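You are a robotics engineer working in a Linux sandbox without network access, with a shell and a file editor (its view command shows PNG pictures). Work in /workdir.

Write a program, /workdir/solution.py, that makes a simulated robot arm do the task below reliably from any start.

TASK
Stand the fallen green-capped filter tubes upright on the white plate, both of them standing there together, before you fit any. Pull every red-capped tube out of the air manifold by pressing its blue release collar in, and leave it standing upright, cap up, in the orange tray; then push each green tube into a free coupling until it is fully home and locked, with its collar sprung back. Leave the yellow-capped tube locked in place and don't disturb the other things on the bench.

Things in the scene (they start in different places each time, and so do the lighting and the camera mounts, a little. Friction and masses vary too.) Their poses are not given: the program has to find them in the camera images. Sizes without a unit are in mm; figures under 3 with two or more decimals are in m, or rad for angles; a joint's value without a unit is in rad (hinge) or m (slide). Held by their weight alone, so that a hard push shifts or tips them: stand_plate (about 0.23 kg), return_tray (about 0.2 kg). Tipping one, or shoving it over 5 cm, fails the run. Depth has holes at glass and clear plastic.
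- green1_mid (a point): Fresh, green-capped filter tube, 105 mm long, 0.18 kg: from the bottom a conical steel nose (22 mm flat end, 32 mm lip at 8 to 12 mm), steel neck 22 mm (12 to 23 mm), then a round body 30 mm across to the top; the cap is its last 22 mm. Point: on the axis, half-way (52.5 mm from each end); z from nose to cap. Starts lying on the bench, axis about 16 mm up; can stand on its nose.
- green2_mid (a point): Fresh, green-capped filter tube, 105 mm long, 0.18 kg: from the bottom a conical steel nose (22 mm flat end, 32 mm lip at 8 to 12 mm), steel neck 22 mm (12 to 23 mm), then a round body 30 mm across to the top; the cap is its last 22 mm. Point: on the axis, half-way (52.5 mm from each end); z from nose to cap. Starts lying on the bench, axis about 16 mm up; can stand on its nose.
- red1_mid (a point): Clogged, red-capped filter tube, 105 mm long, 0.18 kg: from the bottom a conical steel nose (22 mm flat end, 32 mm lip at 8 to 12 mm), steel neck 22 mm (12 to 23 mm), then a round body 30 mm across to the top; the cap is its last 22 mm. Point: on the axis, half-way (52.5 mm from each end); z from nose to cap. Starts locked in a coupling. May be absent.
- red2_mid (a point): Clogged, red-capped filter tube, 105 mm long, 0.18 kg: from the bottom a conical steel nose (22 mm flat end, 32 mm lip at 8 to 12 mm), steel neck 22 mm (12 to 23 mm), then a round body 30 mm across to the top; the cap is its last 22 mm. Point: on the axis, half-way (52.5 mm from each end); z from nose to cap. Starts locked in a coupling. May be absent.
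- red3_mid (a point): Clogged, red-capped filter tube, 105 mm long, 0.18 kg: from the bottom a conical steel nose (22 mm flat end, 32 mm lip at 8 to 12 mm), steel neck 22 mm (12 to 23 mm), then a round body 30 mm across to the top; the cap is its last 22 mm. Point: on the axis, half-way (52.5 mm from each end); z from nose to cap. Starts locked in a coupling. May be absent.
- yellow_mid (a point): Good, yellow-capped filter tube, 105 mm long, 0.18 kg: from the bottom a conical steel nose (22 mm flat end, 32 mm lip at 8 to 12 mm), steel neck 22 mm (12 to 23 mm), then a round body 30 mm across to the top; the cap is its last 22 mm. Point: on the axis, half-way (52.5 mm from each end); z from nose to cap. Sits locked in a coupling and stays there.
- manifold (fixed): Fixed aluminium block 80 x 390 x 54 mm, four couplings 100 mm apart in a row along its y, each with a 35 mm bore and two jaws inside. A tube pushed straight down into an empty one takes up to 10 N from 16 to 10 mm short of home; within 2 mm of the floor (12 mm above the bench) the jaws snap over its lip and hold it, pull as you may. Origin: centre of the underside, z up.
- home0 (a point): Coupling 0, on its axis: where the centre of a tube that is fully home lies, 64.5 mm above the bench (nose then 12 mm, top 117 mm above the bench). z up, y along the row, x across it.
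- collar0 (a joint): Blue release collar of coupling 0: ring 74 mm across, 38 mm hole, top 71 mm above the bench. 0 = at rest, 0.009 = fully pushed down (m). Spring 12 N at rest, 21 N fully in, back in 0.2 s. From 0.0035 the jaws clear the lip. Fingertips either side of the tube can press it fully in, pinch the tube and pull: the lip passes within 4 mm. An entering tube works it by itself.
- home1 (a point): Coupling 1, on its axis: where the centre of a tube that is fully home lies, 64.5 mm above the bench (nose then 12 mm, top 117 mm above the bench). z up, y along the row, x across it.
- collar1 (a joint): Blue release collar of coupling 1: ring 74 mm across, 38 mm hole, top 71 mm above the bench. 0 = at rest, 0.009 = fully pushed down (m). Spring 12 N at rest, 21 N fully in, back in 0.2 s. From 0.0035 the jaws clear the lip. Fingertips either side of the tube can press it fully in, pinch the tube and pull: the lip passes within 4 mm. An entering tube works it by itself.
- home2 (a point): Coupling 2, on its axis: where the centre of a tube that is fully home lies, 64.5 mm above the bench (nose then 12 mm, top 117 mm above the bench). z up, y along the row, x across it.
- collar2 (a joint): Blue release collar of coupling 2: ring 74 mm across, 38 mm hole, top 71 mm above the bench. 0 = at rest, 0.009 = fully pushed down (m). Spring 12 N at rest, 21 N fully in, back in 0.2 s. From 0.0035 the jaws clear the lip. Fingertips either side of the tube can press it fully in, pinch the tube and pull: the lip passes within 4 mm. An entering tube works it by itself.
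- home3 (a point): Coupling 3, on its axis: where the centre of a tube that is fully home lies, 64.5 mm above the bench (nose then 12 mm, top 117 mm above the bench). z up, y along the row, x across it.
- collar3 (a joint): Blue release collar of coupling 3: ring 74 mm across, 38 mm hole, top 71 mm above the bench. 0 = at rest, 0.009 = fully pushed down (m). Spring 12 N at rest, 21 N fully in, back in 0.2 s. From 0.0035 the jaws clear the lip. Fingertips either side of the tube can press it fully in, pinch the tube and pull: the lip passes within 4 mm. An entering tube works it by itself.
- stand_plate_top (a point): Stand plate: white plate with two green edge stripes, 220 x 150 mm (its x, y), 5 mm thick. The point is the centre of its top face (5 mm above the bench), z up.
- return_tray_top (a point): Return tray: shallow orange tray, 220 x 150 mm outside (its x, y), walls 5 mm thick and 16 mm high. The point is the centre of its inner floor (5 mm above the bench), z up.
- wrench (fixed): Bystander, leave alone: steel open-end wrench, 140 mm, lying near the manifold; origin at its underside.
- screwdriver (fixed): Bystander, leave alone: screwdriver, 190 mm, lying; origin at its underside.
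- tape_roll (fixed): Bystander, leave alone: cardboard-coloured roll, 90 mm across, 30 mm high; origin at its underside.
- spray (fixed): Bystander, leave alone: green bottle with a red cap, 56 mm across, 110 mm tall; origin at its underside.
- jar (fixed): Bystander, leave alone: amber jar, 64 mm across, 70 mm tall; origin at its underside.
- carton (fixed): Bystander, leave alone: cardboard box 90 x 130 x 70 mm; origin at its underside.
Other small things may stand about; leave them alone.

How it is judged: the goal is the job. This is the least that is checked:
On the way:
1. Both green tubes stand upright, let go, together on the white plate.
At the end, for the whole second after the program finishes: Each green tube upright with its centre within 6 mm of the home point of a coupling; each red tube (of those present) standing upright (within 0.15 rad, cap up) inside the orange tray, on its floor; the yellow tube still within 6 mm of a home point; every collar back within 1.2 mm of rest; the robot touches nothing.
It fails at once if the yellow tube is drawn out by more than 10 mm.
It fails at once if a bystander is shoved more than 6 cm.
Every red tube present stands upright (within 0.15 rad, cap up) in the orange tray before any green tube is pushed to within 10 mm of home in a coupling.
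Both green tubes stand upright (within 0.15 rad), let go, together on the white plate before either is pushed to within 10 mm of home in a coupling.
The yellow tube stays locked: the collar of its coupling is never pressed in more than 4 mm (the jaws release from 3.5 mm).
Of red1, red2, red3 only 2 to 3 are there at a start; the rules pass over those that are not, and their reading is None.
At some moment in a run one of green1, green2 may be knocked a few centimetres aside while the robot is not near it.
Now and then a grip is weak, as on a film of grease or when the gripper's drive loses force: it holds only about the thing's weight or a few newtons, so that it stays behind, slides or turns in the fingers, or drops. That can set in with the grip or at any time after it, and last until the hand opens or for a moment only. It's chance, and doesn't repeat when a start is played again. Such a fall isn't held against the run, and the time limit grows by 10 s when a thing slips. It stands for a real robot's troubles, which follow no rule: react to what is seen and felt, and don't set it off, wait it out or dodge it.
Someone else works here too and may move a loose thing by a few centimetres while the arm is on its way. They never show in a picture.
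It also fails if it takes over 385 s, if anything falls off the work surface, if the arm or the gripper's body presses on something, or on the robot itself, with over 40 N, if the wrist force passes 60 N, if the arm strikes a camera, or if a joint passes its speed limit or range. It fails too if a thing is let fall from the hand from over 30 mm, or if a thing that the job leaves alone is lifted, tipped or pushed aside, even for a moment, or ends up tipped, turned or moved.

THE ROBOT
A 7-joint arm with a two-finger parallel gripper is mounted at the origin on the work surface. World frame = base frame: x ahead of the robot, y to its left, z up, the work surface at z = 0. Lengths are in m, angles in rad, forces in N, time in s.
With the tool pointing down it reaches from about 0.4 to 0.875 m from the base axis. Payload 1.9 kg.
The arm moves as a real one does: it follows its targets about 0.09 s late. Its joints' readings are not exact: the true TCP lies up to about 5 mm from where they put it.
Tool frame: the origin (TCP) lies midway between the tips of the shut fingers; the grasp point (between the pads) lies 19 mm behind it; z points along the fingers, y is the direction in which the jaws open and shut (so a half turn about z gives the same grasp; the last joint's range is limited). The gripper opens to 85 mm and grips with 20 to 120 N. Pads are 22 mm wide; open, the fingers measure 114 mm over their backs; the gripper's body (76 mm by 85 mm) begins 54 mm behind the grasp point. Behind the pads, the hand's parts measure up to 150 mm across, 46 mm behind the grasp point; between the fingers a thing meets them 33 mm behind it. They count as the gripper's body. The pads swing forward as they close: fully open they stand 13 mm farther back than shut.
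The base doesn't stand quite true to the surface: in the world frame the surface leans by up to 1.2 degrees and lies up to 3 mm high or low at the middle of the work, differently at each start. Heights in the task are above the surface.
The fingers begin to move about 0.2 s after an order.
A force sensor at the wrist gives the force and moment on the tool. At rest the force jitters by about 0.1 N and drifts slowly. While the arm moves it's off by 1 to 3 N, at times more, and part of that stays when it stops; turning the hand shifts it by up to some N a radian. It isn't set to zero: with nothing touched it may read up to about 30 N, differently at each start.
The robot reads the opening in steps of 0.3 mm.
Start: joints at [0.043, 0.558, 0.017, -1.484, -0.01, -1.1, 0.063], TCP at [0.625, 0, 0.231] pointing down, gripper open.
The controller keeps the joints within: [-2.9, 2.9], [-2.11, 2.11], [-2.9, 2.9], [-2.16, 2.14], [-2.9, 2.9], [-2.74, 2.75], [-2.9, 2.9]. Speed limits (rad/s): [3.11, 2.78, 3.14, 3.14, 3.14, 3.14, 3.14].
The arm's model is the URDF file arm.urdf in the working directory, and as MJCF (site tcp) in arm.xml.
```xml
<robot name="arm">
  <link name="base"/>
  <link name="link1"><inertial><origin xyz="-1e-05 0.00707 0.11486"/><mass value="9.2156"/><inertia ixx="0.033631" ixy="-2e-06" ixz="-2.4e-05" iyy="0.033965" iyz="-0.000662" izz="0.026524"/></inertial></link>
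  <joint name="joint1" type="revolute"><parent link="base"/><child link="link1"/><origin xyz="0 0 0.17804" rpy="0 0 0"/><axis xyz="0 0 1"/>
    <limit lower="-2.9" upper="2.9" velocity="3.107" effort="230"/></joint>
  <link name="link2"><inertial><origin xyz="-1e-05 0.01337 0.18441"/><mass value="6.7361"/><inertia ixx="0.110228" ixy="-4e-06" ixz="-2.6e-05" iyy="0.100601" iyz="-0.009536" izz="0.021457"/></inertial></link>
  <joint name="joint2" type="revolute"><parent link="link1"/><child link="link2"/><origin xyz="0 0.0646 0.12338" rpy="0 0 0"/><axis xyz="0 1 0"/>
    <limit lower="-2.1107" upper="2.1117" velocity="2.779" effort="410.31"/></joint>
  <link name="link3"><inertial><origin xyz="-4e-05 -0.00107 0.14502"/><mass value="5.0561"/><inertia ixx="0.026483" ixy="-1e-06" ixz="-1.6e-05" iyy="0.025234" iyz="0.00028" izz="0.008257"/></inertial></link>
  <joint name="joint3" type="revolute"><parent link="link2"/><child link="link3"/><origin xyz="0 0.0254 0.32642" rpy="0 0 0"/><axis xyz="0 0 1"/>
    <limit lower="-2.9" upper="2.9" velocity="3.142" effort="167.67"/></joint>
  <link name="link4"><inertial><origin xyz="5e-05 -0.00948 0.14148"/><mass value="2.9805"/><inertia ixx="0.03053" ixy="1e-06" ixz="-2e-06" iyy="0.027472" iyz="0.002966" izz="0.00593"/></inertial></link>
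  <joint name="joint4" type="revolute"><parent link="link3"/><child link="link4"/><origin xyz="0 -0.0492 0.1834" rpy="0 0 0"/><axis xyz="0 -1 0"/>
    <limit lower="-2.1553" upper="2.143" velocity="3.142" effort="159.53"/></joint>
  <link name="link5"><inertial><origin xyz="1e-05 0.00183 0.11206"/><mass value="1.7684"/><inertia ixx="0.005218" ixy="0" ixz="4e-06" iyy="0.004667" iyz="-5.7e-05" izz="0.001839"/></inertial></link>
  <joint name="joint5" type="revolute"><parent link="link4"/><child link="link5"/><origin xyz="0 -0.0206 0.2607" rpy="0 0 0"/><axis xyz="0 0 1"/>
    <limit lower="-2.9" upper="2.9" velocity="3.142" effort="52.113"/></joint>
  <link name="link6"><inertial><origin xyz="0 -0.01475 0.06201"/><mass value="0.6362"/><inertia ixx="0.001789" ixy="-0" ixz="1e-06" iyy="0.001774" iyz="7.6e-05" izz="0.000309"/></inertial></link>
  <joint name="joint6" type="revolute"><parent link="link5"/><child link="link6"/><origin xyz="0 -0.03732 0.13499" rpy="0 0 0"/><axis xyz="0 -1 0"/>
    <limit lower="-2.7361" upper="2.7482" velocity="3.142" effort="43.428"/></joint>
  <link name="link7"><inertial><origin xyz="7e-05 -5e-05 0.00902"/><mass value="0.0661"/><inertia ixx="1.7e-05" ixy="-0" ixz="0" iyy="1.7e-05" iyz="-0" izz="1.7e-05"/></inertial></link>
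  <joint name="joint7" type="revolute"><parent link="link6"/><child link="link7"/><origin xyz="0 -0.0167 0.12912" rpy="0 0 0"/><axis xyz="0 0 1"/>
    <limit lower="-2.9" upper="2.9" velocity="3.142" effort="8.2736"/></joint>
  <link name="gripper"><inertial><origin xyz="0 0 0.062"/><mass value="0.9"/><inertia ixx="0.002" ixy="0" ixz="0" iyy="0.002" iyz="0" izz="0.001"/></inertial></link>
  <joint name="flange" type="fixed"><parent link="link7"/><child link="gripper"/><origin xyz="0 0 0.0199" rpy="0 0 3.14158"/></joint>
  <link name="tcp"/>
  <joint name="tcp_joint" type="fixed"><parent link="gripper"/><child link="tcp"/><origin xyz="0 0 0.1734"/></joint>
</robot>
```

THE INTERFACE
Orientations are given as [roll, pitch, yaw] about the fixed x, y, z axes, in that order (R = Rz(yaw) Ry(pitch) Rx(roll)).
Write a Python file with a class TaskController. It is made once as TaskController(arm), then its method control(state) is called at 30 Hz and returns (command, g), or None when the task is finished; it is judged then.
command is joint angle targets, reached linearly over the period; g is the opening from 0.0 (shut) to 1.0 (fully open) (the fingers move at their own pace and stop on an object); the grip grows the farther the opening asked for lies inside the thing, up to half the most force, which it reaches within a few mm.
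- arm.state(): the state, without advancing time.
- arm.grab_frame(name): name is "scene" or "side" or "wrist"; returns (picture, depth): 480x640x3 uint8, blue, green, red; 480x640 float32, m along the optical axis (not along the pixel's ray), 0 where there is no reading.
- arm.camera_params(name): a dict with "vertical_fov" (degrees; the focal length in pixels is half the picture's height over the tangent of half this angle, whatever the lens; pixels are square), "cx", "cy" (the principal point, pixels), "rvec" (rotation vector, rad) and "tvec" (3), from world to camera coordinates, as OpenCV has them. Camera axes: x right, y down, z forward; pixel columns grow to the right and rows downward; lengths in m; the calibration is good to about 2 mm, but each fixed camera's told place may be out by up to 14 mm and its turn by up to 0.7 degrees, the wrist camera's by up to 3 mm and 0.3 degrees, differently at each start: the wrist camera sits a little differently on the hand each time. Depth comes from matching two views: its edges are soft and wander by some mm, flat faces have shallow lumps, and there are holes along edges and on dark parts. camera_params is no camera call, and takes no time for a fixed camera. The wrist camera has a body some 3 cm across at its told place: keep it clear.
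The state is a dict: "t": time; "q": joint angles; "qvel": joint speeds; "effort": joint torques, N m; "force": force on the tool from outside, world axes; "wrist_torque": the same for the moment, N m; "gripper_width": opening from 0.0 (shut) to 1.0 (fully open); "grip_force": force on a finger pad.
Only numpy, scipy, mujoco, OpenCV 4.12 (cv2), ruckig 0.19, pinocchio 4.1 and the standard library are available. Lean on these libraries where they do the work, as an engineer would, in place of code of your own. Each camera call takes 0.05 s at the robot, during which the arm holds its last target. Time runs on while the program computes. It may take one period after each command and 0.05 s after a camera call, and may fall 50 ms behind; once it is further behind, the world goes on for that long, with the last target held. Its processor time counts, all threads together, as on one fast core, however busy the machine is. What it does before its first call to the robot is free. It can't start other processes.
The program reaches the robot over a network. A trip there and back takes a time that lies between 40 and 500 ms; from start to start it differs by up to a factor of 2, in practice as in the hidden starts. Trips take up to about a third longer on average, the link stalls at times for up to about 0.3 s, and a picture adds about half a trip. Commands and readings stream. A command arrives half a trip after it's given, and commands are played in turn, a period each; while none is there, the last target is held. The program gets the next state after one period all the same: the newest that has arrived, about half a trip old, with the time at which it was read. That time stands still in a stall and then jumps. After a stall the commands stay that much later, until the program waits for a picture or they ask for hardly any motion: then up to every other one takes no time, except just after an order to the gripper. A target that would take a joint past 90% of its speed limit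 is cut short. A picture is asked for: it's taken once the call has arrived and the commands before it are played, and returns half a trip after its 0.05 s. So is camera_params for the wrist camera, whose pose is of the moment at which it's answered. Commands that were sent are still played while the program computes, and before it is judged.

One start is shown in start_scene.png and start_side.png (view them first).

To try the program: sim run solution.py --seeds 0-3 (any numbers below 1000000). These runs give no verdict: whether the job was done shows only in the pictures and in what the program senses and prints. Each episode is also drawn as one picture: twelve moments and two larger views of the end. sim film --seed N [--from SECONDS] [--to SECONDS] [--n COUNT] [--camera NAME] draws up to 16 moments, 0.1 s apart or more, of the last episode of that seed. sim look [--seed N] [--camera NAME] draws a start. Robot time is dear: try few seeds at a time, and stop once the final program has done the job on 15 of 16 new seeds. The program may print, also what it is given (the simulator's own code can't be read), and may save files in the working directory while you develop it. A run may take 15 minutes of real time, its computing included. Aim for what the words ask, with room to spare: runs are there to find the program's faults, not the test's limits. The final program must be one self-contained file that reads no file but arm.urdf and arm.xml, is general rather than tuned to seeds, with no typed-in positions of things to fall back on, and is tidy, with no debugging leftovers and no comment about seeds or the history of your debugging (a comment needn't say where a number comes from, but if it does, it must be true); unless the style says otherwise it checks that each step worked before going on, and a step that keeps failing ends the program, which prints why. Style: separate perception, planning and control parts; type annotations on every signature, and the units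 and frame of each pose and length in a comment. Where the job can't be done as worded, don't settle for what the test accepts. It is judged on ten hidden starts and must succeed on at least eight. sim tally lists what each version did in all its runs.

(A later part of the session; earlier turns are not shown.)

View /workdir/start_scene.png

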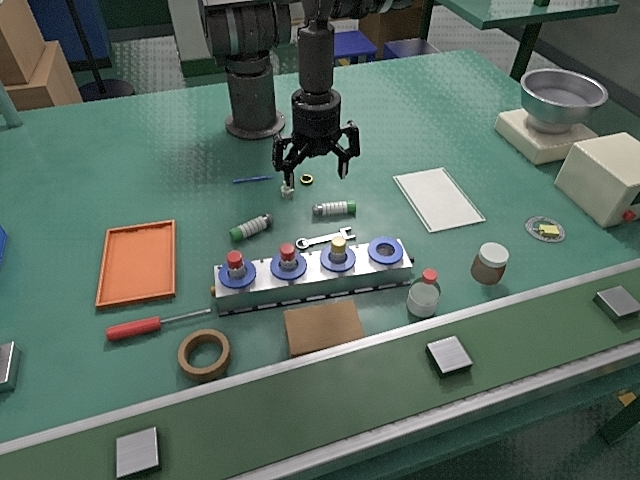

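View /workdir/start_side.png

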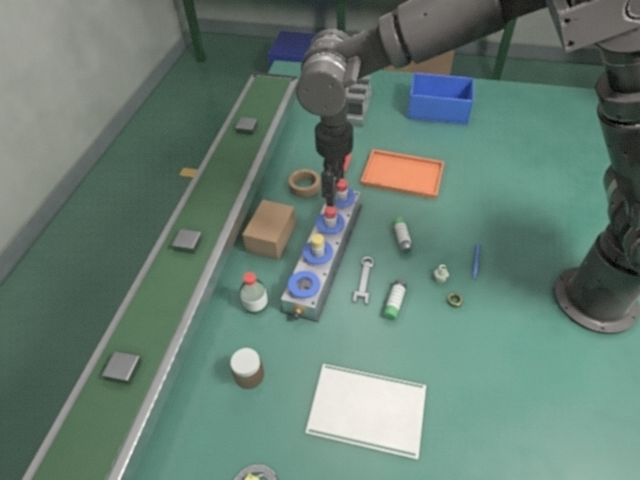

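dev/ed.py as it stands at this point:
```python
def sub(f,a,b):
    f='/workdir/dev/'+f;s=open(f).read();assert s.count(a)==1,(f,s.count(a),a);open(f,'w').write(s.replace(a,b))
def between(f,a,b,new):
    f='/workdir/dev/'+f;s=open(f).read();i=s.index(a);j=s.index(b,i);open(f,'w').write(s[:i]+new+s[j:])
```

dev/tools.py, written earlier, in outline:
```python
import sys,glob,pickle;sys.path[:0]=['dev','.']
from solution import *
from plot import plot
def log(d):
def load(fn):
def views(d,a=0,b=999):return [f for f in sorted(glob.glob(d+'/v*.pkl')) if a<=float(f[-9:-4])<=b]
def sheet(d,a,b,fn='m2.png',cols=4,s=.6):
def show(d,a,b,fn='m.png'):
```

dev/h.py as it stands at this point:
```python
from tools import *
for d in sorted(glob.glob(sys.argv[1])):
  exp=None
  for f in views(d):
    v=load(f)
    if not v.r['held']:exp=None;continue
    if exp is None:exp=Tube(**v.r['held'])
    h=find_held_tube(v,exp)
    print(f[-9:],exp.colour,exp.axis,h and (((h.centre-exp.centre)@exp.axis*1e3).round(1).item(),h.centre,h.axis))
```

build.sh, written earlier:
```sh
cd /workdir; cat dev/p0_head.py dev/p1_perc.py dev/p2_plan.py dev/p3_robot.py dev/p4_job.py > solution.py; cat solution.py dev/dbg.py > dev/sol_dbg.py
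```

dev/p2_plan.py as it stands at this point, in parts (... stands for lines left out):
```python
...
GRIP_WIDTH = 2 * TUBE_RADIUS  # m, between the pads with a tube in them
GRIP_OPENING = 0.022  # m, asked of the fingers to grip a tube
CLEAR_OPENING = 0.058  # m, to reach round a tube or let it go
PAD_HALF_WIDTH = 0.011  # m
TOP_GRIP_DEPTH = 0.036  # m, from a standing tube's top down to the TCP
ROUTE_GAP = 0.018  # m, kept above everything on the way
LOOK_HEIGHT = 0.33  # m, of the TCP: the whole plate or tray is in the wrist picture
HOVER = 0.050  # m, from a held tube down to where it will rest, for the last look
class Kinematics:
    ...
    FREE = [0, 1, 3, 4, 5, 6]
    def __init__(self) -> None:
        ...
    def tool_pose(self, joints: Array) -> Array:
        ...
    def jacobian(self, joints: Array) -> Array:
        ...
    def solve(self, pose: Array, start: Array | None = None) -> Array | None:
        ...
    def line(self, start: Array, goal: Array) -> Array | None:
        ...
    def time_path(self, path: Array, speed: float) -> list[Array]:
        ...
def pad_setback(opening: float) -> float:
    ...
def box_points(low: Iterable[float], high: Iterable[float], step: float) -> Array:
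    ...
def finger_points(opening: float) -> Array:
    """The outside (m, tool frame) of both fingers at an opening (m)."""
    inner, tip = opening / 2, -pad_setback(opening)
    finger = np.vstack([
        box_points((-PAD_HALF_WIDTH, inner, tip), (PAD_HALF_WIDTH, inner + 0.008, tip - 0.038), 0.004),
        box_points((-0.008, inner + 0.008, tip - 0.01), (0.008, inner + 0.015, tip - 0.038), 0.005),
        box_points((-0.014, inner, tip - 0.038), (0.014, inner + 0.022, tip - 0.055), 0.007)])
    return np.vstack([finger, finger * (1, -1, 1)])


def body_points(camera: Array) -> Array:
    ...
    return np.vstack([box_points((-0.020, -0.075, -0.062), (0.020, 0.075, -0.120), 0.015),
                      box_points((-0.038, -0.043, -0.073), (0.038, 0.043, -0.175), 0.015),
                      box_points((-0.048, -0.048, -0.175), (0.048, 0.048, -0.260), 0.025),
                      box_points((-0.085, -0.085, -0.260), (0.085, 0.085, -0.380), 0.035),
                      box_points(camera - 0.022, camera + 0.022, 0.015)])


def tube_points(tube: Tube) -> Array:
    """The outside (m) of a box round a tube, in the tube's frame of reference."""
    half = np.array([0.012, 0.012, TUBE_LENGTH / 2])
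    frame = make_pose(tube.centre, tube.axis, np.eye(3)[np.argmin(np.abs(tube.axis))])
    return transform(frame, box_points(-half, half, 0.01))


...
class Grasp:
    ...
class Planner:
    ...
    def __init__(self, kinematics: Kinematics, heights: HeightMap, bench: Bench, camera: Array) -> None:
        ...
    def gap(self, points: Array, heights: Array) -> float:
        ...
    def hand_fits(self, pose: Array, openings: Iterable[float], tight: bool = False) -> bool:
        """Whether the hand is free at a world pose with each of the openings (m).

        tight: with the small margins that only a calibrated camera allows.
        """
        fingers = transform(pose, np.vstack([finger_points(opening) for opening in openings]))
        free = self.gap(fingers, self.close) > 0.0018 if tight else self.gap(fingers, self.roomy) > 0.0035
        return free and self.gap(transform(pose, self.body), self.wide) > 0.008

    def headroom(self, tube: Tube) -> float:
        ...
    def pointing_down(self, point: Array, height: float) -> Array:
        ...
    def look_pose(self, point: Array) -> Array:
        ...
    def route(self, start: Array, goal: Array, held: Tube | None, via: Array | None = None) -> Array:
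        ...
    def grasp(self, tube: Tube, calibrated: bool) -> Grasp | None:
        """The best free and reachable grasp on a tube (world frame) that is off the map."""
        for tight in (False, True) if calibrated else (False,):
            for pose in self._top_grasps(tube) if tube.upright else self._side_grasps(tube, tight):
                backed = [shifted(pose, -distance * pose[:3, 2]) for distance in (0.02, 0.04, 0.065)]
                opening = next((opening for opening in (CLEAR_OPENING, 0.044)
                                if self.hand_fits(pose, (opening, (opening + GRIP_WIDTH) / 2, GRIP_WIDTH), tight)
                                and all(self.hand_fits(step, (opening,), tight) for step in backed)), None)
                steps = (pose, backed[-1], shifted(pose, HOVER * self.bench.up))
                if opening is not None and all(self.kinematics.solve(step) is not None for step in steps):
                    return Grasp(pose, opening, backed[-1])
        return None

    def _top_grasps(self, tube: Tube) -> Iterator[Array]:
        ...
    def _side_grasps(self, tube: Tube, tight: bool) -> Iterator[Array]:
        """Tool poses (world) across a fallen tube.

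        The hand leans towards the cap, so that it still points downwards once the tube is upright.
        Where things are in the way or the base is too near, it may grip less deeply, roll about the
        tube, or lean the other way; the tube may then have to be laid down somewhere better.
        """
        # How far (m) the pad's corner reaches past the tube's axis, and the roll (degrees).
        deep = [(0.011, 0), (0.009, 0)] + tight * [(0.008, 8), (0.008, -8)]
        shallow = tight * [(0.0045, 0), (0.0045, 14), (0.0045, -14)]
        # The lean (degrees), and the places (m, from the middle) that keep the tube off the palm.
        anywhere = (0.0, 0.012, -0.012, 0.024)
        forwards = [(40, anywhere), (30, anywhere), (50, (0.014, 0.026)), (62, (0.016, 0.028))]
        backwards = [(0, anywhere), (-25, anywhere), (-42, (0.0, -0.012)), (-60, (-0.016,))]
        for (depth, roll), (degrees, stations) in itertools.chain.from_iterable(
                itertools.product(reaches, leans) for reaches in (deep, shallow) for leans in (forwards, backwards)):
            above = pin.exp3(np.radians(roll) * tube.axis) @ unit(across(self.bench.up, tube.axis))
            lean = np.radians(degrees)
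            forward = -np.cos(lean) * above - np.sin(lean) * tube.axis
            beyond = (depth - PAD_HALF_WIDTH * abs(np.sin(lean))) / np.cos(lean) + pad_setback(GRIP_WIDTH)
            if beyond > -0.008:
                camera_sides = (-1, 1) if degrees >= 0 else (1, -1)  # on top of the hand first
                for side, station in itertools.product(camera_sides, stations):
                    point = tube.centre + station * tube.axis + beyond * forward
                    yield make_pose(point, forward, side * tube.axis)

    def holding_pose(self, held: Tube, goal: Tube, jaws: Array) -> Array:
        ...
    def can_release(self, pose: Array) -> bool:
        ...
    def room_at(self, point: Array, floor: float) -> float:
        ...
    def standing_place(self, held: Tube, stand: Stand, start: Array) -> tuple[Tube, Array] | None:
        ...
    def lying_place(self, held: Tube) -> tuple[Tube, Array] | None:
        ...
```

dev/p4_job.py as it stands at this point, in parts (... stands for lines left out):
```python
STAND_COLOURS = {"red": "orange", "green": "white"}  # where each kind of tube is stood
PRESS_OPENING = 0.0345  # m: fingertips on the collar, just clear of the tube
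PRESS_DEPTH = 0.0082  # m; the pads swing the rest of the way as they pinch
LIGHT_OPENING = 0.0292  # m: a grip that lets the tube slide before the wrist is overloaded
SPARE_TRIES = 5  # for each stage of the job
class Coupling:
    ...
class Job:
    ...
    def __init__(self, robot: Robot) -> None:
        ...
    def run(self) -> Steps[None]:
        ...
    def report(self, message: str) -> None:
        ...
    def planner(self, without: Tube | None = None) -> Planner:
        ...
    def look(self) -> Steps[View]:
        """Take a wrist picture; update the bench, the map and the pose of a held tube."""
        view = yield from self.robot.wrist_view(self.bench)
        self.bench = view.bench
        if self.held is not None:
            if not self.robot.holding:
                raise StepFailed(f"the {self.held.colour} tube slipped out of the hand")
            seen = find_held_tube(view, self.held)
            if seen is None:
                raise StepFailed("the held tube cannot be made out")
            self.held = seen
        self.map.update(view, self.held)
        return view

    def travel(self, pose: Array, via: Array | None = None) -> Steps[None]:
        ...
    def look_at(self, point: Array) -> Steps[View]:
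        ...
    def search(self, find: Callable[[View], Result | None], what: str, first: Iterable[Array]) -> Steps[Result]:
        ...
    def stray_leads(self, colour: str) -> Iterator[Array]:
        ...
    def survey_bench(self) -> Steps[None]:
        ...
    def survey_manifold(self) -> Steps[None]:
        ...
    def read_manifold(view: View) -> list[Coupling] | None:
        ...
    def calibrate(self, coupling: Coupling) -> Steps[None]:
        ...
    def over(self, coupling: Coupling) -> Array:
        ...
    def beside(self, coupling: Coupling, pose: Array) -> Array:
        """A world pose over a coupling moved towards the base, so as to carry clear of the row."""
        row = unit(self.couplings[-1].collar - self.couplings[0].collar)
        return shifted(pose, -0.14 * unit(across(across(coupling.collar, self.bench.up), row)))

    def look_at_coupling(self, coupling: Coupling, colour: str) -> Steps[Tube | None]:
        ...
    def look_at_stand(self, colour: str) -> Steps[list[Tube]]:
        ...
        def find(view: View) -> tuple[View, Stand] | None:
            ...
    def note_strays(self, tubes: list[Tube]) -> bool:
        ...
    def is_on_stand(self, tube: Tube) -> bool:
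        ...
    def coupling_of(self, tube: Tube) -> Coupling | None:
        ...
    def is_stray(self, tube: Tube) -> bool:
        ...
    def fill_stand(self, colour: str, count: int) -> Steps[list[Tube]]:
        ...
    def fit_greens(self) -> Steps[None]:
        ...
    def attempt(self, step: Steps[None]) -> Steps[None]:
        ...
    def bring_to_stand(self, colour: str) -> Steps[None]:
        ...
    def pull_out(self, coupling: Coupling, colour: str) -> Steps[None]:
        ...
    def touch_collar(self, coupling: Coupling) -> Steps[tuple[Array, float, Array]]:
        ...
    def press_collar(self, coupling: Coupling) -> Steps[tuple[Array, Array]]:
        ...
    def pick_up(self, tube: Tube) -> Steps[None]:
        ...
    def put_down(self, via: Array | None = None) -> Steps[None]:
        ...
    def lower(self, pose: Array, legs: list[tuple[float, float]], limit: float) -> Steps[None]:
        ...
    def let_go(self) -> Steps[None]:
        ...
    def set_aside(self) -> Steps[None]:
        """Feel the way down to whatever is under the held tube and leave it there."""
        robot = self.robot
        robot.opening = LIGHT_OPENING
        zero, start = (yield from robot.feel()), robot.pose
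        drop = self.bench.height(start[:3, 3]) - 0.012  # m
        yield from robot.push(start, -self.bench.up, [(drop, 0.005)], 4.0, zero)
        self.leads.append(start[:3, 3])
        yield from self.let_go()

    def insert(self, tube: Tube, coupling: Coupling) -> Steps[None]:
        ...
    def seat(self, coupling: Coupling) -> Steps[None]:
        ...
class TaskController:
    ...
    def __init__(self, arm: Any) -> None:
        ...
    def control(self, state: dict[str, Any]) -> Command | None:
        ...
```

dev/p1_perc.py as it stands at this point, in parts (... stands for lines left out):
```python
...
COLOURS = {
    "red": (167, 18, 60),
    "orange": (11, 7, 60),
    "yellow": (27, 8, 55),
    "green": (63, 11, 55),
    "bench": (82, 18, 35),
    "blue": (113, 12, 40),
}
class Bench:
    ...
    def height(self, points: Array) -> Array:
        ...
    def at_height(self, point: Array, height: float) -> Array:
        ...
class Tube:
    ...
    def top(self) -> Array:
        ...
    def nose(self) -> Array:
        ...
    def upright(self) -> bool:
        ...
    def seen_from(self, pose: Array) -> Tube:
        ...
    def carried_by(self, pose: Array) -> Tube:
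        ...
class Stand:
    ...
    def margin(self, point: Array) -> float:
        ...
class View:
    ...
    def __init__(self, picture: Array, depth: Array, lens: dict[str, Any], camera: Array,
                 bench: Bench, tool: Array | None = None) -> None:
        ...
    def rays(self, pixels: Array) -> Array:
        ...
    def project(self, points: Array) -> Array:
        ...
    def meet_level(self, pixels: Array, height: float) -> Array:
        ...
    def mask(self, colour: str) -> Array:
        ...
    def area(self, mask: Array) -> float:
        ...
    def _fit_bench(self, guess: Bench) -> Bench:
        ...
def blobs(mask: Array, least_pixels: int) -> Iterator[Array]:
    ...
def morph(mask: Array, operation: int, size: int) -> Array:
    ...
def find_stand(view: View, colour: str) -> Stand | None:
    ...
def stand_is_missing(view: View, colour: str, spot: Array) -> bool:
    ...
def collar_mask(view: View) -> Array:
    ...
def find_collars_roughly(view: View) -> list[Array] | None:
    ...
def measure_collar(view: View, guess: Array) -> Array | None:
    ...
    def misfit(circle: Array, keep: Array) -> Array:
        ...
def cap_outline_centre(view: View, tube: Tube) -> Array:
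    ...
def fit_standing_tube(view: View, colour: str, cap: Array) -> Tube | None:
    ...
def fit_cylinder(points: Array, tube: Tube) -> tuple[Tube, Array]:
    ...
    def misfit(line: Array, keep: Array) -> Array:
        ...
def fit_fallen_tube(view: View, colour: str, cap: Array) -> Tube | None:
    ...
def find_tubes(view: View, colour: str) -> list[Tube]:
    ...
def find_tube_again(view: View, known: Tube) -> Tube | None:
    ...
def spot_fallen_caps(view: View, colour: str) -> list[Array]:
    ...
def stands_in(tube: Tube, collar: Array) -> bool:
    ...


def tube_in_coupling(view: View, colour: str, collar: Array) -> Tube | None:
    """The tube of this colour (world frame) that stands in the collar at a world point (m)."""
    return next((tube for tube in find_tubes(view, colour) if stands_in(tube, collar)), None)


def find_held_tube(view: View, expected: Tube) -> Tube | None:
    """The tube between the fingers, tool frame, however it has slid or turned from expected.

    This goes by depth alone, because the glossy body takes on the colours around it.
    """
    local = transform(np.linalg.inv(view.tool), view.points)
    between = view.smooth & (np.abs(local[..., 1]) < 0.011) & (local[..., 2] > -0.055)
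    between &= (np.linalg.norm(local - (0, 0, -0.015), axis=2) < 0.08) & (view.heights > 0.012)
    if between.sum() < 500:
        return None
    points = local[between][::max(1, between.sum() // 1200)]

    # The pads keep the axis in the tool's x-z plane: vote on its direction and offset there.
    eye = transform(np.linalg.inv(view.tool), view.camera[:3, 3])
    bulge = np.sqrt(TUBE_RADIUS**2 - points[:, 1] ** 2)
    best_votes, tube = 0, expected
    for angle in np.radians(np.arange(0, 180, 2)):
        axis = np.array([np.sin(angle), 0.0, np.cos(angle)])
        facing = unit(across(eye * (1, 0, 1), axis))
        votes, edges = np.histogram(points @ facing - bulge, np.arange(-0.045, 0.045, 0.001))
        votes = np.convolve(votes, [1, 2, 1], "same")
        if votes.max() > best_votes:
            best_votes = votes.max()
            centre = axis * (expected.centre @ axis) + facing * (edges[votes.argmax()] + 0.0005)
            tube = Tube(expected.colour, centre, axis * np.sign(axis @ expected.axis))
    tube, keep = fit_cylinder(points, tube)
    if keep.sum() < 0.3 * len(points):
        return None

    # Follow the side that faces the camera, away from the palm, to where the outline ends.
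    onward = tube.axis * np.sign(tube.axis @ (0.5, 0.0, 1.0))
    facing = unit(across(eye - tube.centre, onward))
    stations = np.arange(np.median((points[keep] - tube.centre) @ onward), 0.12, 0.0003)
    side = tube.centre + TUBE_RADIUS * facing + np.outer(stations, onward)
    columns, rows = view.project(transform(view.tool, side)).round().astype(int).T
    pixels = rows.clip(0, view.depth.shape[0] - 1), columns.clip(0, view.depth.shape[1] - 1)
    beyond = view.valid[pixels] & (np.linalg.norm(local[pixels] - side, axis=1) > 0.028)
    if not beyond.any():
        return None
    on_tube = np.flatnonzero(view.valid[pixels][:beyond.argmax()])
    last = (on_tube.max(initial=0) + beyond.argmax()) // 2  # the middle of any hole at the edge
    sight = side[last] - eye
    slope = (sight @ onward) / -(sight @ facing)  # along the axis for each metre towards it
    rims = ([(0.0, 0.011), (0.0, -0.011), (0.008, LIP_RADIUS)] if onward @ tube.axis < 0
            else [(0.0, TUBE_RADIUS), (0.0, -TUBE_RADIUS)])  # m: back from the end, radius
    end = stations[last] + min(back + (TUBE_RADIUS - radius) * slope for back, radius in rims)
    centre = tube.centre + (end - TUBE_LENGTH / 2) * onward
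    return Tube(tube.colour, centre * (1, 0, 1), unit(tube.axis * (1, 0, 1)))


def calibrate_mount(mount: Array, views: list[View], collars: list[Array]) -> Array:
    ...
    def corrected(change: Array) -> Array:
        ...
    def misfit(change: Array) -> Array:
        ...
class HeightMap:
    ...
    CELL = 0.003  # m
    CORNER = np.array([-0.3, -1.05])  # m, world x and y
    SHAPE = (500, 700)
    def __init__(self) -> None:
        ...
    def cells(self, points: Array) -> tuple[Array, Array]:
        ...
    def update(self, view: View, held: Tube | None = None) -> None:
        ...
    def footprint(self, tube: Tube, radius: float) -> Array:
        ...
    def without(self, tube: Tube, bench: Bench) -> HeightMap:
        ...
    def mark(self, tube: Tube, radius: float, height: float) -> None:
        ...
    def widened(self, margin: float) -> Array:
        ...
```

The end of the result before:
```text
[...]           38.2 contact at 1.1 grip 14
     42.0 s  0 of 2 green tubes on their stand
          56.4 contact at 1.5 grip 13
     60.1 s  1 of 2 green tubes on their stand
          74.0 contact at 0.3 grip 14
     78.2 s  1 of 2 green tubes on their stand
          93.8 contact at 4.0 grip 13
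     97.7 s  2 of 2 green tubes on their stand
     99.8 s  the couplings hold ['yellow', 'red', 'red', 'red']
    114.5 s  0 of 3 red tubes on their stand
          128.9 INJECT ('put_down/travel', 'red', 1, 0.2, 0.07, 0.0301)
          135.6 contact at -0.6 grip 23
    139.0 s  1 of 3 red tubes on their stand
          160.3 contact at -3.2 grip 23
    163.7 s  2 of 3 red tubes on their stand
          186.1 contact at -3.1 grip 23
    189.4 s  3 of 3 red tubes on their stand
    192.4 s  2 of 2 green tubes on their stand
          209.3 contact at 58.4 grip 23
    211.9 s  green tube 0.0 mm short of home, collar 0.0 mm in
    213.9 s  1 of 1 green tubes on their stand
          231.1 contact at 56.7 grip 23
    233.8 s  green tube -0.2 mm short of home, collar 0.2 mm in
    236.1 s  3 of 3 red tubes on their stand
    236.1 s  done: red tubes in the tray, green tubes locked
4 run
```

```bash
cd /workdir; python3 -c "
from dev.tools import *
I=[]
for k,a,b in(('14353',115,157),('14353',180,202),('14351',118,125),('14351',175,180)):
    d=glob.glob('data/r*_'+k)[0];sheet(d,a,b,'t.png',cols=5,s=.55);I.append(cv2.imread('t.png'))
cv2.imwrite('m2.png',np.vstack(I));show(glob.glob('data/r*_14353')[0],183,200)
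"; sim film --seed 15 --from 119 --to 122.5 --n 12 --camera side
```

View /workdir/m2.png

View /workdir/pics/part_11_15.png

```text
picture: /workdir/pics/part_11_15.png
```

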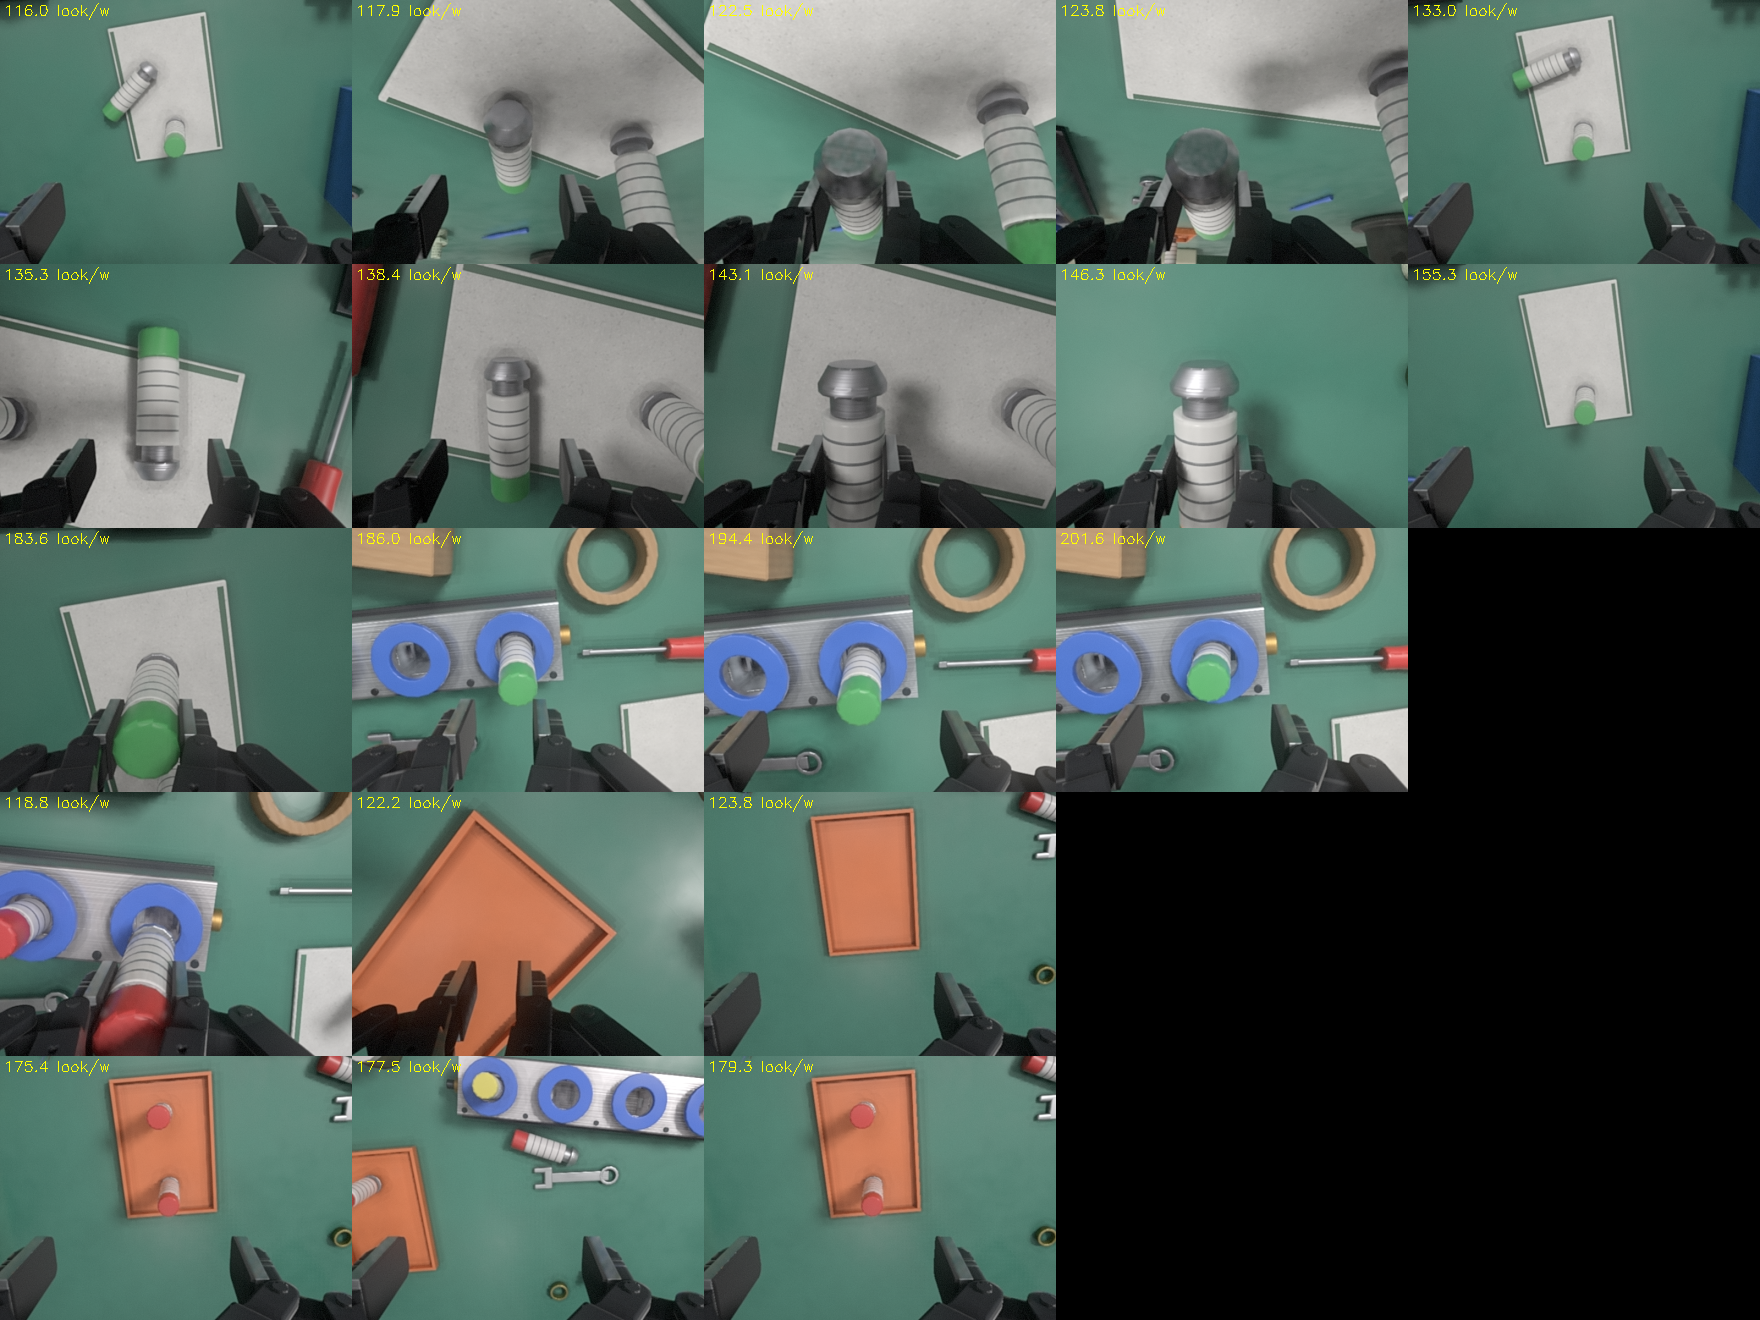

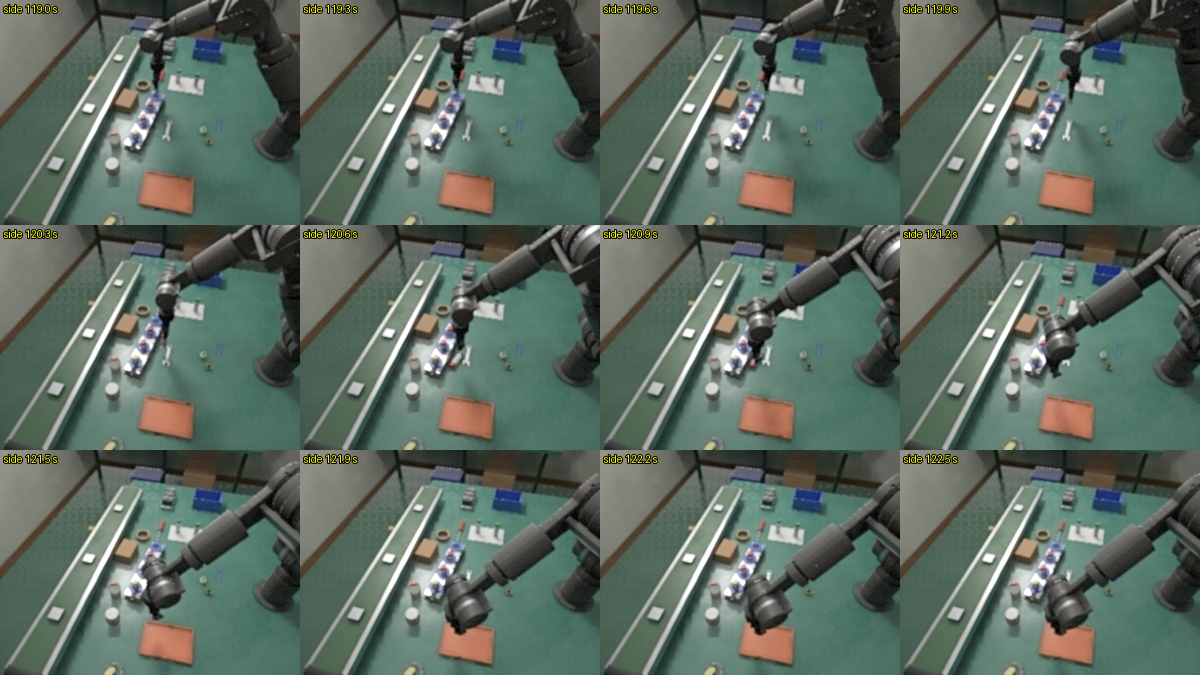

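```bash
cd /workdir; python3 - <<'E'
import sys;sys.path.insert(0,'dev')
from ed import *
H='p0_head.py';P='p1_perc.py';L='p2_plan.py';J='p4_job.py'
between(L,'    """The outside (m, tool frame) of both fingers','def tube_points','''    """The outside (m, tool frame) of both fingers and their links at an opening (m)."""
    inner, tip = opening / 2, -pad_setback(opening)
    knuckle = box_points((-0.014, inner, tip - 0.044), (0.014, inner + 0.033, tip - 0.058), 0.006)
    elbow = np.array([0.0, 0.069 - inner - 0.033, -0.090 - tip + 0.044])  # from knuckle to elbow
    finger = np.vstack([
        box_points((-PAD_HALF_WIDTH, inner, tip), (PAD_HALF_WIDTH, inner + 0.008, tip - 0.038), 0.004),
        box_points((-0.008, inner + 0.008, tip - 0.010), (0.008, inner + 0.015, tip - 0.034), 0.005),
        box_points((-0.014, inner, tip - 0.036), (0.014, inner + 0.020, tip - 0.044), 0.006),
        box_points((-0.020, inner - 0.004, tip - 0.040), (0.020, inner + 0.014, -0.075), 0.009),
        *(knuckle[::step] + share * elbow for share, step in ((0.0, 1), (0.33, 3), (0.67, 3), (1.0, 3)))])
    return np.vstack([finger, finger * (1, -1, 1)])


def body_points(camera: Array) -> Array:
    """The outside (m, tool frame) of the gripper's body, the wrist, and the camera at its place (m)."""
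    return np.vstack([box_points((-0.038, -0.043, -0.073), (0.038, 0.043, -0.175), 0.012),
                      box_points((-0.048, -0.048, -0.175), (0.048, 0.048, -0.260), 0.025),
                      box_points((-0.085, -0.085, -0.260), (0.085, 0.085, -0.380), 0.035),
                      box_points(camera - 0.022, camera + 0.022, 0.015)])


''')
sub(L,'''        free = self.gap(fingers, self.close) > 0.0018 if tight else self.gap(fingers, self.roomy) > 0.0035
        return free and self.gap(transform(pose, self.body), self.wide) > 0.008
''','''        body = transform(pose, self.body)
        if tight:
            return self.gap(fingers, self.close) > 0.0018 and self.gap(body, self.roomy) > 0.005
        return self.gap(fingers, self.roomy) > 0.0035 and self.gap(body, self.wide) > 0.008
''')
sub(L,'(CLEAR_OPENING, 0.044)','(CLEAR_OPENING, 0.044, 0.038)[:2 + tight]')
sub(L,'shallow = tight * [(0.0045, 0), (0.0045, 14), (0.0045, -14)]','shallow = tight * [(0.0045, 0), (0.0055, 14), (0.0055, -14), (0.0035, 20), (0.0035, -20)]')
sub(J,'-0.14 * unit','-0.19 * unit')
E
sh dev/build.sh; cat > dev/cov.py <<'E'
from tools import *
import time
d=glob.glob('data/r*_14351')[0];hm=HeightMap();K=Kinematics()
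for f in views(d,0,178):
    v=load(f);h=v.r['held'] and Tube(**v.r['held']);hm.update(v,h)
t=find_tubes(v,'red');t=[x for x in t if not x.upright][0];print(t)
hm=hm.without(t,v.bench);P=Planner(K,hm,v.bench,np.array([.075,.013,-.143]))
t0=time.time();g=P.grasp(t,True);print(time.time()-t0,g and (t.seen_from(g.pose),g.opening,g.pose[2,1]))
cs=find_collars_roughly(load(views(d,88,89)[0]));row=unit(cs[3]-cs[0]);out=np.cross(row,v.bench.up)
for D in(.022,.03,.035,.04,.045,.05,.06):
    s=''
    for a in np.arange(-.05,.36,.025):
        c=v.bench.at_height(cs[0]+a*row-(.04+D)*out,.0155);s+='#' if P.grasp(Tube('red',c,row),True) else '.'
    print(D,s)
for r in(.2,.24,.27,.3,.34,.4,.85,.9):
    print(r,''.join('#' if P.grasp(Tube('red',v.bench.at_height(r*heading(-1.1 if r<.8 else -.9),.0155),heading(a)),True) else '.' for a in np.arange(0,6.28,.3927)))
d=glob.glob('data/r*_14353')[0]
for f in views(d,122,124):
    v=load(f);e=Tube(**v.r['held']);print(e,find_held_tube(v,e))
E
OPENBLAS_NUM_THREADS=1 python3 dev/cov.py;python3 dev/h.py 'data/r*_4549';python3 dev/h.py 'data/r*_4250'
```

```text
Tube(colour='red', centre=array([0.5989, 0.0947, 0.0142]), axis=array([0.319 , 0.9478, 0.0007]))
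0.14384055137634277 (Tube(colour='red', centre=array([0.    , 0.    , 0.0018]), axis=array([ 0.866,  0.   , -0.5  ])), 0.038, np.float64(0.3466553167969971))
0.022 #..............##
0.03 #........##..####
0.035 #################
0.04 #################
0.045 #######.#########
0.05 #######....######
0.06 #################
0.2 ..######..######
0.24 #.######..######
0.27 ################
0.3 ################
0.34 ################
0.4 ################
0.85 ################
0.9 ################
Tube(colour='green', centre=array([-0.0089,  0.    ,  0.0027]), axis=array([-0.7431,  0.    ,  0.6691])) Tube(colour='green', centre=array([ 0.0018, -0.    , -0.0433]), axis=array([-0.703 , -0.    , -0.7112]))
Tube(colour='green', centre=array([ 0.0018, -0.    , -0.0433]), axis=array([-0.703 , -0.    , -0.7112])) Tube(colour='green', centre=array([ 0.0017, -0.    , -0.0316]), axis=array([-0.9381, -0.    , -0.3463]))
074.4.pkl green [ 0.766   0.     -0.6428] (9.6, array([0.0391, 0.    , 0.026 ]), array([ 0.7704,  0.    , -0.6376]))
098.1.pkl green [ 0.766   0.     -0.6428] (4.4, array([ 0.0035, -0.    , -0.0083]), array([ 0.7607,  0.    , -0.6491]))
100.8.pkl green [ 0.766   0.     -0.6428] (7.3, array([ 0.0056,  0.    , -0.0103]), array([ 0.7609,  0.    , -0.6489]))
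119.4.pkl green [-0.766   0.     -0.6428] (-1.3, array([ 0.0006,  0.    , -0.0042]), array([-0.7651,  0.    , -0.6439]))
122.5.pkl green [-0.766   0.     -0.6428] (-2.6, array([ 0.0017,  0.    , -0.0035]), array([-0.7669,  0.    , -0.6418]))
096.3.pkl green [-1.  0. -0.] (-6.1, array([ 0.0061,  0.    , -0.0085]), array([-1.    ,  0.    ,  0.0021]))
098.1.pkl green [-1.  0. -0.] (-6.1, array([ 0.0061,  0.    , -0.0085]), array([-1.    ,  0.    ,  0.0024]))
114.2.pkl green [ 0.766   0.     -0.6428] (6.0, array([ 0.0043,  0.    , -0.0098]), array([ 0.7608, -0.    , -0.649 ]))
117.0.pkl green [ 0.766   0.     -0.6428] (5.8, array([ 0.0041,  0.    , -0.0097]), array([ 0.766 ,  0.    , -0.6429]))
134.1.pkl green [-0.766  -0.     -0.6428] (2.0, array([-0.0009,  0.    , -0.0076]), array([-0.7656, -0.    , -0.6433]))
137.2.pkl green [-0.766  -0.     -0.6428] (1.7, array([-0.0006,  0.    , -0.0075]), array([-0.7652, -0.    , -0.6438]))
```

```bash
cd /workdir; python3 - <<'E'
import sys;sys.path.insert(0,'dev')
from ed import *
H='p0_head.py';P='p1_perc.py';L='p2_plan.py';J='p4_job.py'
between(P,'def find_held_tube(','    # The pads keep','''def points_between_fingers(view: View) -> Array:
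    """Evenly spaced points (m, tool frame) on whatever is in the hand."""
    local = transform(np.linalg.inv(view.tool), view.points[view.smooth & (view.heights > 0.012)])
    local = local[(np.abs(local[:, 1]) < 0.011) & (local[:, 2] > -0.055)
                  & (np.linalg.norm(local - (0, 0, -0.015), axis=1) < 0.07)]
    return local[np.unique(np.round(local / 0.0015), axis=0, return_index=True)[1]]


def find_held_tube(view: View, expected: Tube) -> Tube | None:
    """The tube between the fingers, tool frame, however it has slid or turned from expected.

    This goes by depth alone, because the glossy body takes on the colours around it.
    """
    points = points_between_fingers(view)
    if len(points) < 100:
        return None

''')
sub(P,'keep.sum() < 0.3 * len(points)','keep.sum() < 0.25 * len(points)')
sub(P,'''    beyond = view.valid[pixels] & (np.linalg.norm(local[pixels] - side, axis=1) > 0.028)
''','''    misses = np.linalg.norm(view.points[pixels] - transform(view.tool, side), axis=1)
    beyond = view.valid[pixels] & (misses > 0.028)
''')
between(J,'            if not self.robot.holding:\n                raise StepFailed(f"the {self.held','            seen = find_held','''            if not self.robot.holding or len(points_between_fingers(view)) < 30:
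                colour, self.held = self.held.colour, None
                self.leads.append(self.robot.last_held_at)
                raise StepFailed(f"the {colour} tube slipped out of the hand")
''')
sub(J,'[(drop, 0.005)]','[(drop, 0.0035)]')
E
sh dev/build.sh; python3 dev/h.py 'data/r2259*' | cut -c1-170; python3 dev/h.py 'data/r*_4250'; python3 dev/h.py 'data/r*_3686'
```

```text
012.9.pkl green [-0.766   0.     -0.6428] (-0.2, array([ 0.0002, -0.    , -0.0056]), array([-0.7661,  0.    , -0.6427]))
016.2.pkl green [-0.766   0.     -0.6428] (-0.7, array([-0.0001, -0.    , -0.0045]), array([-0.7144, -0.    , -0.6998]))
032.9.pkl green [-0.766  -0.     -0.6428] (-0.7, array([ 0.0008, -0.    , -0.0055]), array([-0.7673, -0.    , -0.6413]))
035.6.pkl green [-0.766  -0.     -0.6428] (0.3, array([ 0.0001, -0.    , -0.0061]), array([-0.7684, -0.    , -0.64  ]))
076.1.pkl red [-0. -0. -1.] (-1.3, array([-0.0018,  0.    , -0.0016]), array([-0.0148,  0.    , -0.9999]))
079.2.pkl red [-0. -0. -1.] (-1.0, array([-0.0018, -0.    , -0.002 ]), array([-0.0137,  0.    , -0.9999]))
102.1.pkl red [-0. -0. -1.] (-1.5, array([-0.0006, -0.    , -0.001 ]), array([-0.0305,  0.    , -0.9995]))
105.0.pkl red [-0. -0. -1.] (-0.8, array([-0.0006,  0.    , -0.0018]), array([-0.028 ,  0.    , -0.9996]))
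122.5.pkl green [-0.7431  0.      0.6691] (-5.5, array([-0.004 , -0.    , -0.0001]), array([-0.7476, -0.    ,  0.6641]))
123.8.pkl green [-0.7431  0.      0.6691] (-3.4, array([-0.0056,  0.    ,  0.0013]), array([-0.7494,  0.    ,  0.6621]))
143.1.pkl green [-1.  0.  0.] (-9.4, array([-0.0026,  0.    , -0.0122]), array([-0.9999,  0.    , -0.0112]))
146.3.pkl green [-1.  0.  0.] (-8.5, array([-0.0035,  0.    , -0.0123]), array([-1.    ,  0.    , -0.0086]))
163.1.pkl green [-0.766  -0.     -0.6428] (0.9, array([ 0.0003,  0.    , -0.0074]), array([-0.7641, -0.    , -0.6451]))
166.4.pkl green [-0.766  -0.     -0.6428] (1.2, array([ 0.    ,  0.    , -0.0076]), array([-0.7615, -0.    , -0.6482]))
183.6.pkl green [-0. -0. -1.] (2.3, array([ 0.0008, -0.    ,  0.0142]), array([-0.0044,  0.    , -1.    ]))
186.0.pkl green [-0. -0. -1.] None
209.7.pkl green [-0. -0. -1.] (0.6, array([ 0.0011, -0.    ,  0.0159]), array([-0.0056,  0.    , -1.    ]))
212.6.pkl green [-0. -0. -1.] (2.0, array([ 0.001 , -0.    ,  0.0145]), array([-0.0054,  0.    , -1.    ]))
010.4.pkl green [-0.766   0.     -0.6428] (-0.6, array([ 0.0017, -0.    , -0.0067]), array([-0.7623, -0.    , -0.6473]))
013.5.pkl green [-0.766   0.     -0.6428] (-0.7, array([ 0.0018, -0.    , -0.0066]), array([-0.7628, -0.    , -0.6466]))
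031.6.pkl green [-0.766   0.     -0.6428] (-2.6, array([ 0.0018, -0.    , -0.0037]), array([-0.7642, -0.    , -0.645 ]))
034.7.pkl green [-0.766   0.     -0.6428] (-2.1, array([ 0.0014, -0.    , -0.0041]), array([-0.7646, -0.    , -0.6445]))
053.7.pkl green [-1.  0.  0.] (-8.2, array([ 0.0082, -0.    , -0.0122]), array([-1.    , -0.    , -0.0052]))
057.3.pkl green [-1.  0.  0.] (-7.8, array([ 0.0078, -0.    , -0.0124]), array([-1.    , -0.    , -0.0041]))
073.6.pkl green [-0.766   0.     -0.6428] (-1.0, array([ 0.0016, -0.    , -0.0059]), array([-0.7621, -0.    , -0.6474]))
076.7.pkl green [-0.766   0.     -0.6428] (-0.7, array([ 0.0015, -0.    , -0.0063]), array([-0.7634, -0.    , -0.6459]))
118.8.pkl red [ 0. -0. -1.] (1.5, array([ 0.    ,  0.    , -0.0028]), array([-0.0148, -0.    , -0.9999]))
122.2.pkl red [ 0. -0. -1.] (71.2, array([ 0.0011,  0.    , -0.0725]), array([-0.0337, -0.    , -0.9994]))
138.4.pkl red [ 0. -0. -1.] (1.3, array([-0.0001,  0.    , -0.0027]), array([-0.0041,  0.    , -1.    ]))
141.5.pkl red [ 0. -0. -1.] (1.3, array([-0.    ,  0.    , -0.0027]), array([-0.0068, -0.    , -1.    ]))
165.0.pkl red [ 0. -0. -1.] (2.6, array([-0.0002,  0.    , -0.0048]), array([-0.0081, -0.    , -1.    ]))
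167.8.pkl red [ 0. -0. -1.] (2.1, array([-0.0002,  0.    , -0.0043]), array([-0.0091,  0.    , -1.    ]))
010.2.pkl green [-0.766   0.     -0.6428] (0.2, array([ 0.0009, -0.    , -0.0069]), array([-0.7644, -0.    , -0.6448]))
013.2.pkl green [-0.766   0.     -0.6428] (0.1, array([ 0.001 , -0.    , -0.0069]), array([-0.7653, -0.    , -0.6437]))
031.2.pkl green [-0.766   0.     -0.6428] (-0.6, array([ 0.0005, -0.    , -0.0053]), array([-0.7626, -0.    , -0.6469]))
034.5.pkl green [-0.766   0.     -0.6428] (0.7, array([-0.0005, -0.    , -0.0062]), array([-0.7655, -0.    , -0.6434]))
074.1.pkl red [-0.  0. -1.] (3.1, array([ 0.0004,  0.    , -0.0044]), array([-0.0248, -0.    , -0.9997]))
077.2.pkl red [-0.  0. -1.] (1.0, array([ 0.0004,  0.    , -0.0023]), array([-0.0235, -0.    , -0.9997]))
100.0.pkl red [ 0.  0. -1.] (0.3, array([-0.0005, -0.    , -0.0026]), array([-0.0074, -0.    , -1.    ]))
102.4.pkl red [ 0.  0. -1.] (0.3, array([-0.0005,  0.    , -0.0026]), array([-0.0081, -0.    , -1.    ]))
116.4.pkl green [ 0. -0. -1.] (1.6, array([0.0026, 0.    , 0.0149]), array([-0.0056, -0.    , -1.    ]))
119.1.pkl green [ 0. -0. -1.] (3.2, array([0.0026, 0.    , 0.0133]), array([-0.0073, -0.    , -1.    ]))
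137.7.pkl green [ 0.  0. -1.] (4.2, array([0.0033, 0.    , 0.0123]), array([-0.0096, -0.    , -1.    ]))
140.9.pkl green [ 0.  0. -1.] (3.9, array([0.0033, 0.    , 0.0126]), array([-0.0064, -0.    , -1.    ]))
013.1.pkl green [-0.766   0.     -0.6428] (0.8, array([-0.002 , -0.    , -0.0045]), array([-0.7377, -0.    , -0.6751]))
016.2.pkl green [-0.766   0.     -0.6428] (-5.2, array([ 0.0003, -0.    ,  0.0022]), array([-0.7169, -0.    , -0.6972]))
031.6.pkl green [-1. -0.  0.] (-5.5, array([ 0.0055, -0.    , -0.009 ]), array([-1.   ,  0.   , -0.006]))
033.9.pkl green [-1. -0.  0.] (-5.5, array([ 0.0055, -0.    , -0.009 ]), array([-1.    , -0.    , -0.0041]))
048.9.pkl green [-0.766   0.     -0.6428] (1.3, array([-0.0002, -0.    , -0.0075]), array([-0.7637, -0.    , -0.6456]))
051.9.pkl green [-0.766   0.     -0.6428] (0.5, array([ 0.0006, -0.    , -0.007 ]), array([-0.766 , -0.    , -0.6429]))
066.4.pkl green [-1. -0.  0.] (-6.2, array([-0.0058, -0.    , -0.0117]), array([-0.9999, -0.    , -0.0108]))
069.8.pkl green [-1. -0.  0.] (-7.5, array([-0.0045, -0.    , -0.0117]), array([-0.9999, -0.    , -0.0123]))
085.8.pkl green [-0.766  -0.     -0.6428] (-0.1, array([ 0.0008, -0.    , -0.0064]), array([-0.7632, -0.    , -0.6462]))
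088.7.pkl green [-0.766  -0.     -0.6428] (-0.1, array([ 0.0009, -0.    , -0.0065]), array([-0.7656, -0.    , -0.6433]))
129.1.pkl red [ 0.  0. -1.] (5.5, array([ 0.0001, -0.    , -0.0073]), array([-0.0235, -0.    , -0.9997]))
131.6.pkl red [ 0.  0. -1.] (-11.9, array([ 0.001 , -0.    ,  0.0101]), array([-0.0345,  0.    , -0.9994]))
153.7.pkl red [-0.  0. -1.] (2.5, array([ 0.0002, -0.    , -0.0043]), array([-0.0254,  0.    , -0.9997]))
156.8.pkl red [-0.  0. -1.] (2.6, array([ 0.0001, -0.    , -0.0044]), array([-0.027 ,  0.    , -0.9996]))
179.2.pkl red [-0.  0. -1.] (3.0, array([-0.0008, -0.    , -0.0058]), array([-0.0227,  0.    , -0.9997]))
182.6.pkl red [-0.  0. -1.] (1.4, array([-0.0008, -0.    , -0.0042]), array([-0.0219,  0.    , -0.9998]))
198.5.pkl green [-0. -0. -1.] (1.1, array([ 0.0001, -0.    ,  0.0154]), array([-0.008,  0.   , -1.   ]))
200.7.pkl green [-0. -0. -1.] (0.7, array([-0.    , -0.    ,  0.0158]), array([-0.0047,  0.    , -1.    ]))
219.9.pkl green [ 0. -0. -1.] (-0.4, array([0.0024, 0.    , 0.0169]), array([-0.0054,  0.    , -1.    ]))
222.8.pkl green [ 0. -0. -1.] (2.4, array([ 0.0024, -0.    ,  0.0141]), array([-0.0039, -0.    , -1.    ]))
096.3.pkl green [-1.  0. -0.] (-6.2, array([ 0.0062,  0.    , -0.0084]), array([-1.    ,  0.    ,  0.0017]))
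098.1.pkl green [-1.  0. -0.] (-6.1, array([ 0.0061, -0.    , -0.0084]), array([-1.    ,  0.    ,  0.0014]))
114.2.pkl green [ 0.766   0.     -0.6428] (5.8, array([ 0.0042,  0.    , -0.0097]), array([ 0.7608, -0.    , -0.649 ]))
117.0.pkl green [ 0.766   0.     -0.6428] (5.7, array([ 0.004 ,  0.    , -0.0096]), array([ 0.7659,  0.    , -0.643 ]))
134.1.pkl green [-0.766  -0.     -0.6428] (2.0, array([-0.0009,  0.    , -0.0076]), array([-0.7659, -0.    , -0.643 ]))
137.2.pkl green [-0.766  -0.     -0.6428] (1.6, array([-0.0006,  0.    , -0.0074]), array([-0.766 , -0.    , -0.6428]))
074.3.pkl green [-0.4695 -0.     -0.8829] (2.8, array([0.0069, 0.    , 0.0217]), array([-0.3889, -0.    , -0.9213]))
076.8.pkl green [-0.4695 -0.     -0.8829] (2.5, array([0.0072, 0.    , 0.0219]), array([-0.3925, -0.    , -0.9197]))
096.8.pkl green [-0.766   0.     -0.6428] (-0.2, array([-0.0003,  0.    , -0.005 ]), array([-0.7678, -0.    , -0.6407]))
100.0.pkl green [-0.766   0.     -0.6428] (0.1, array([-0.0004,  0.    , -0.0053]), array([-0.7693, -0.    , -0.6389]))
```

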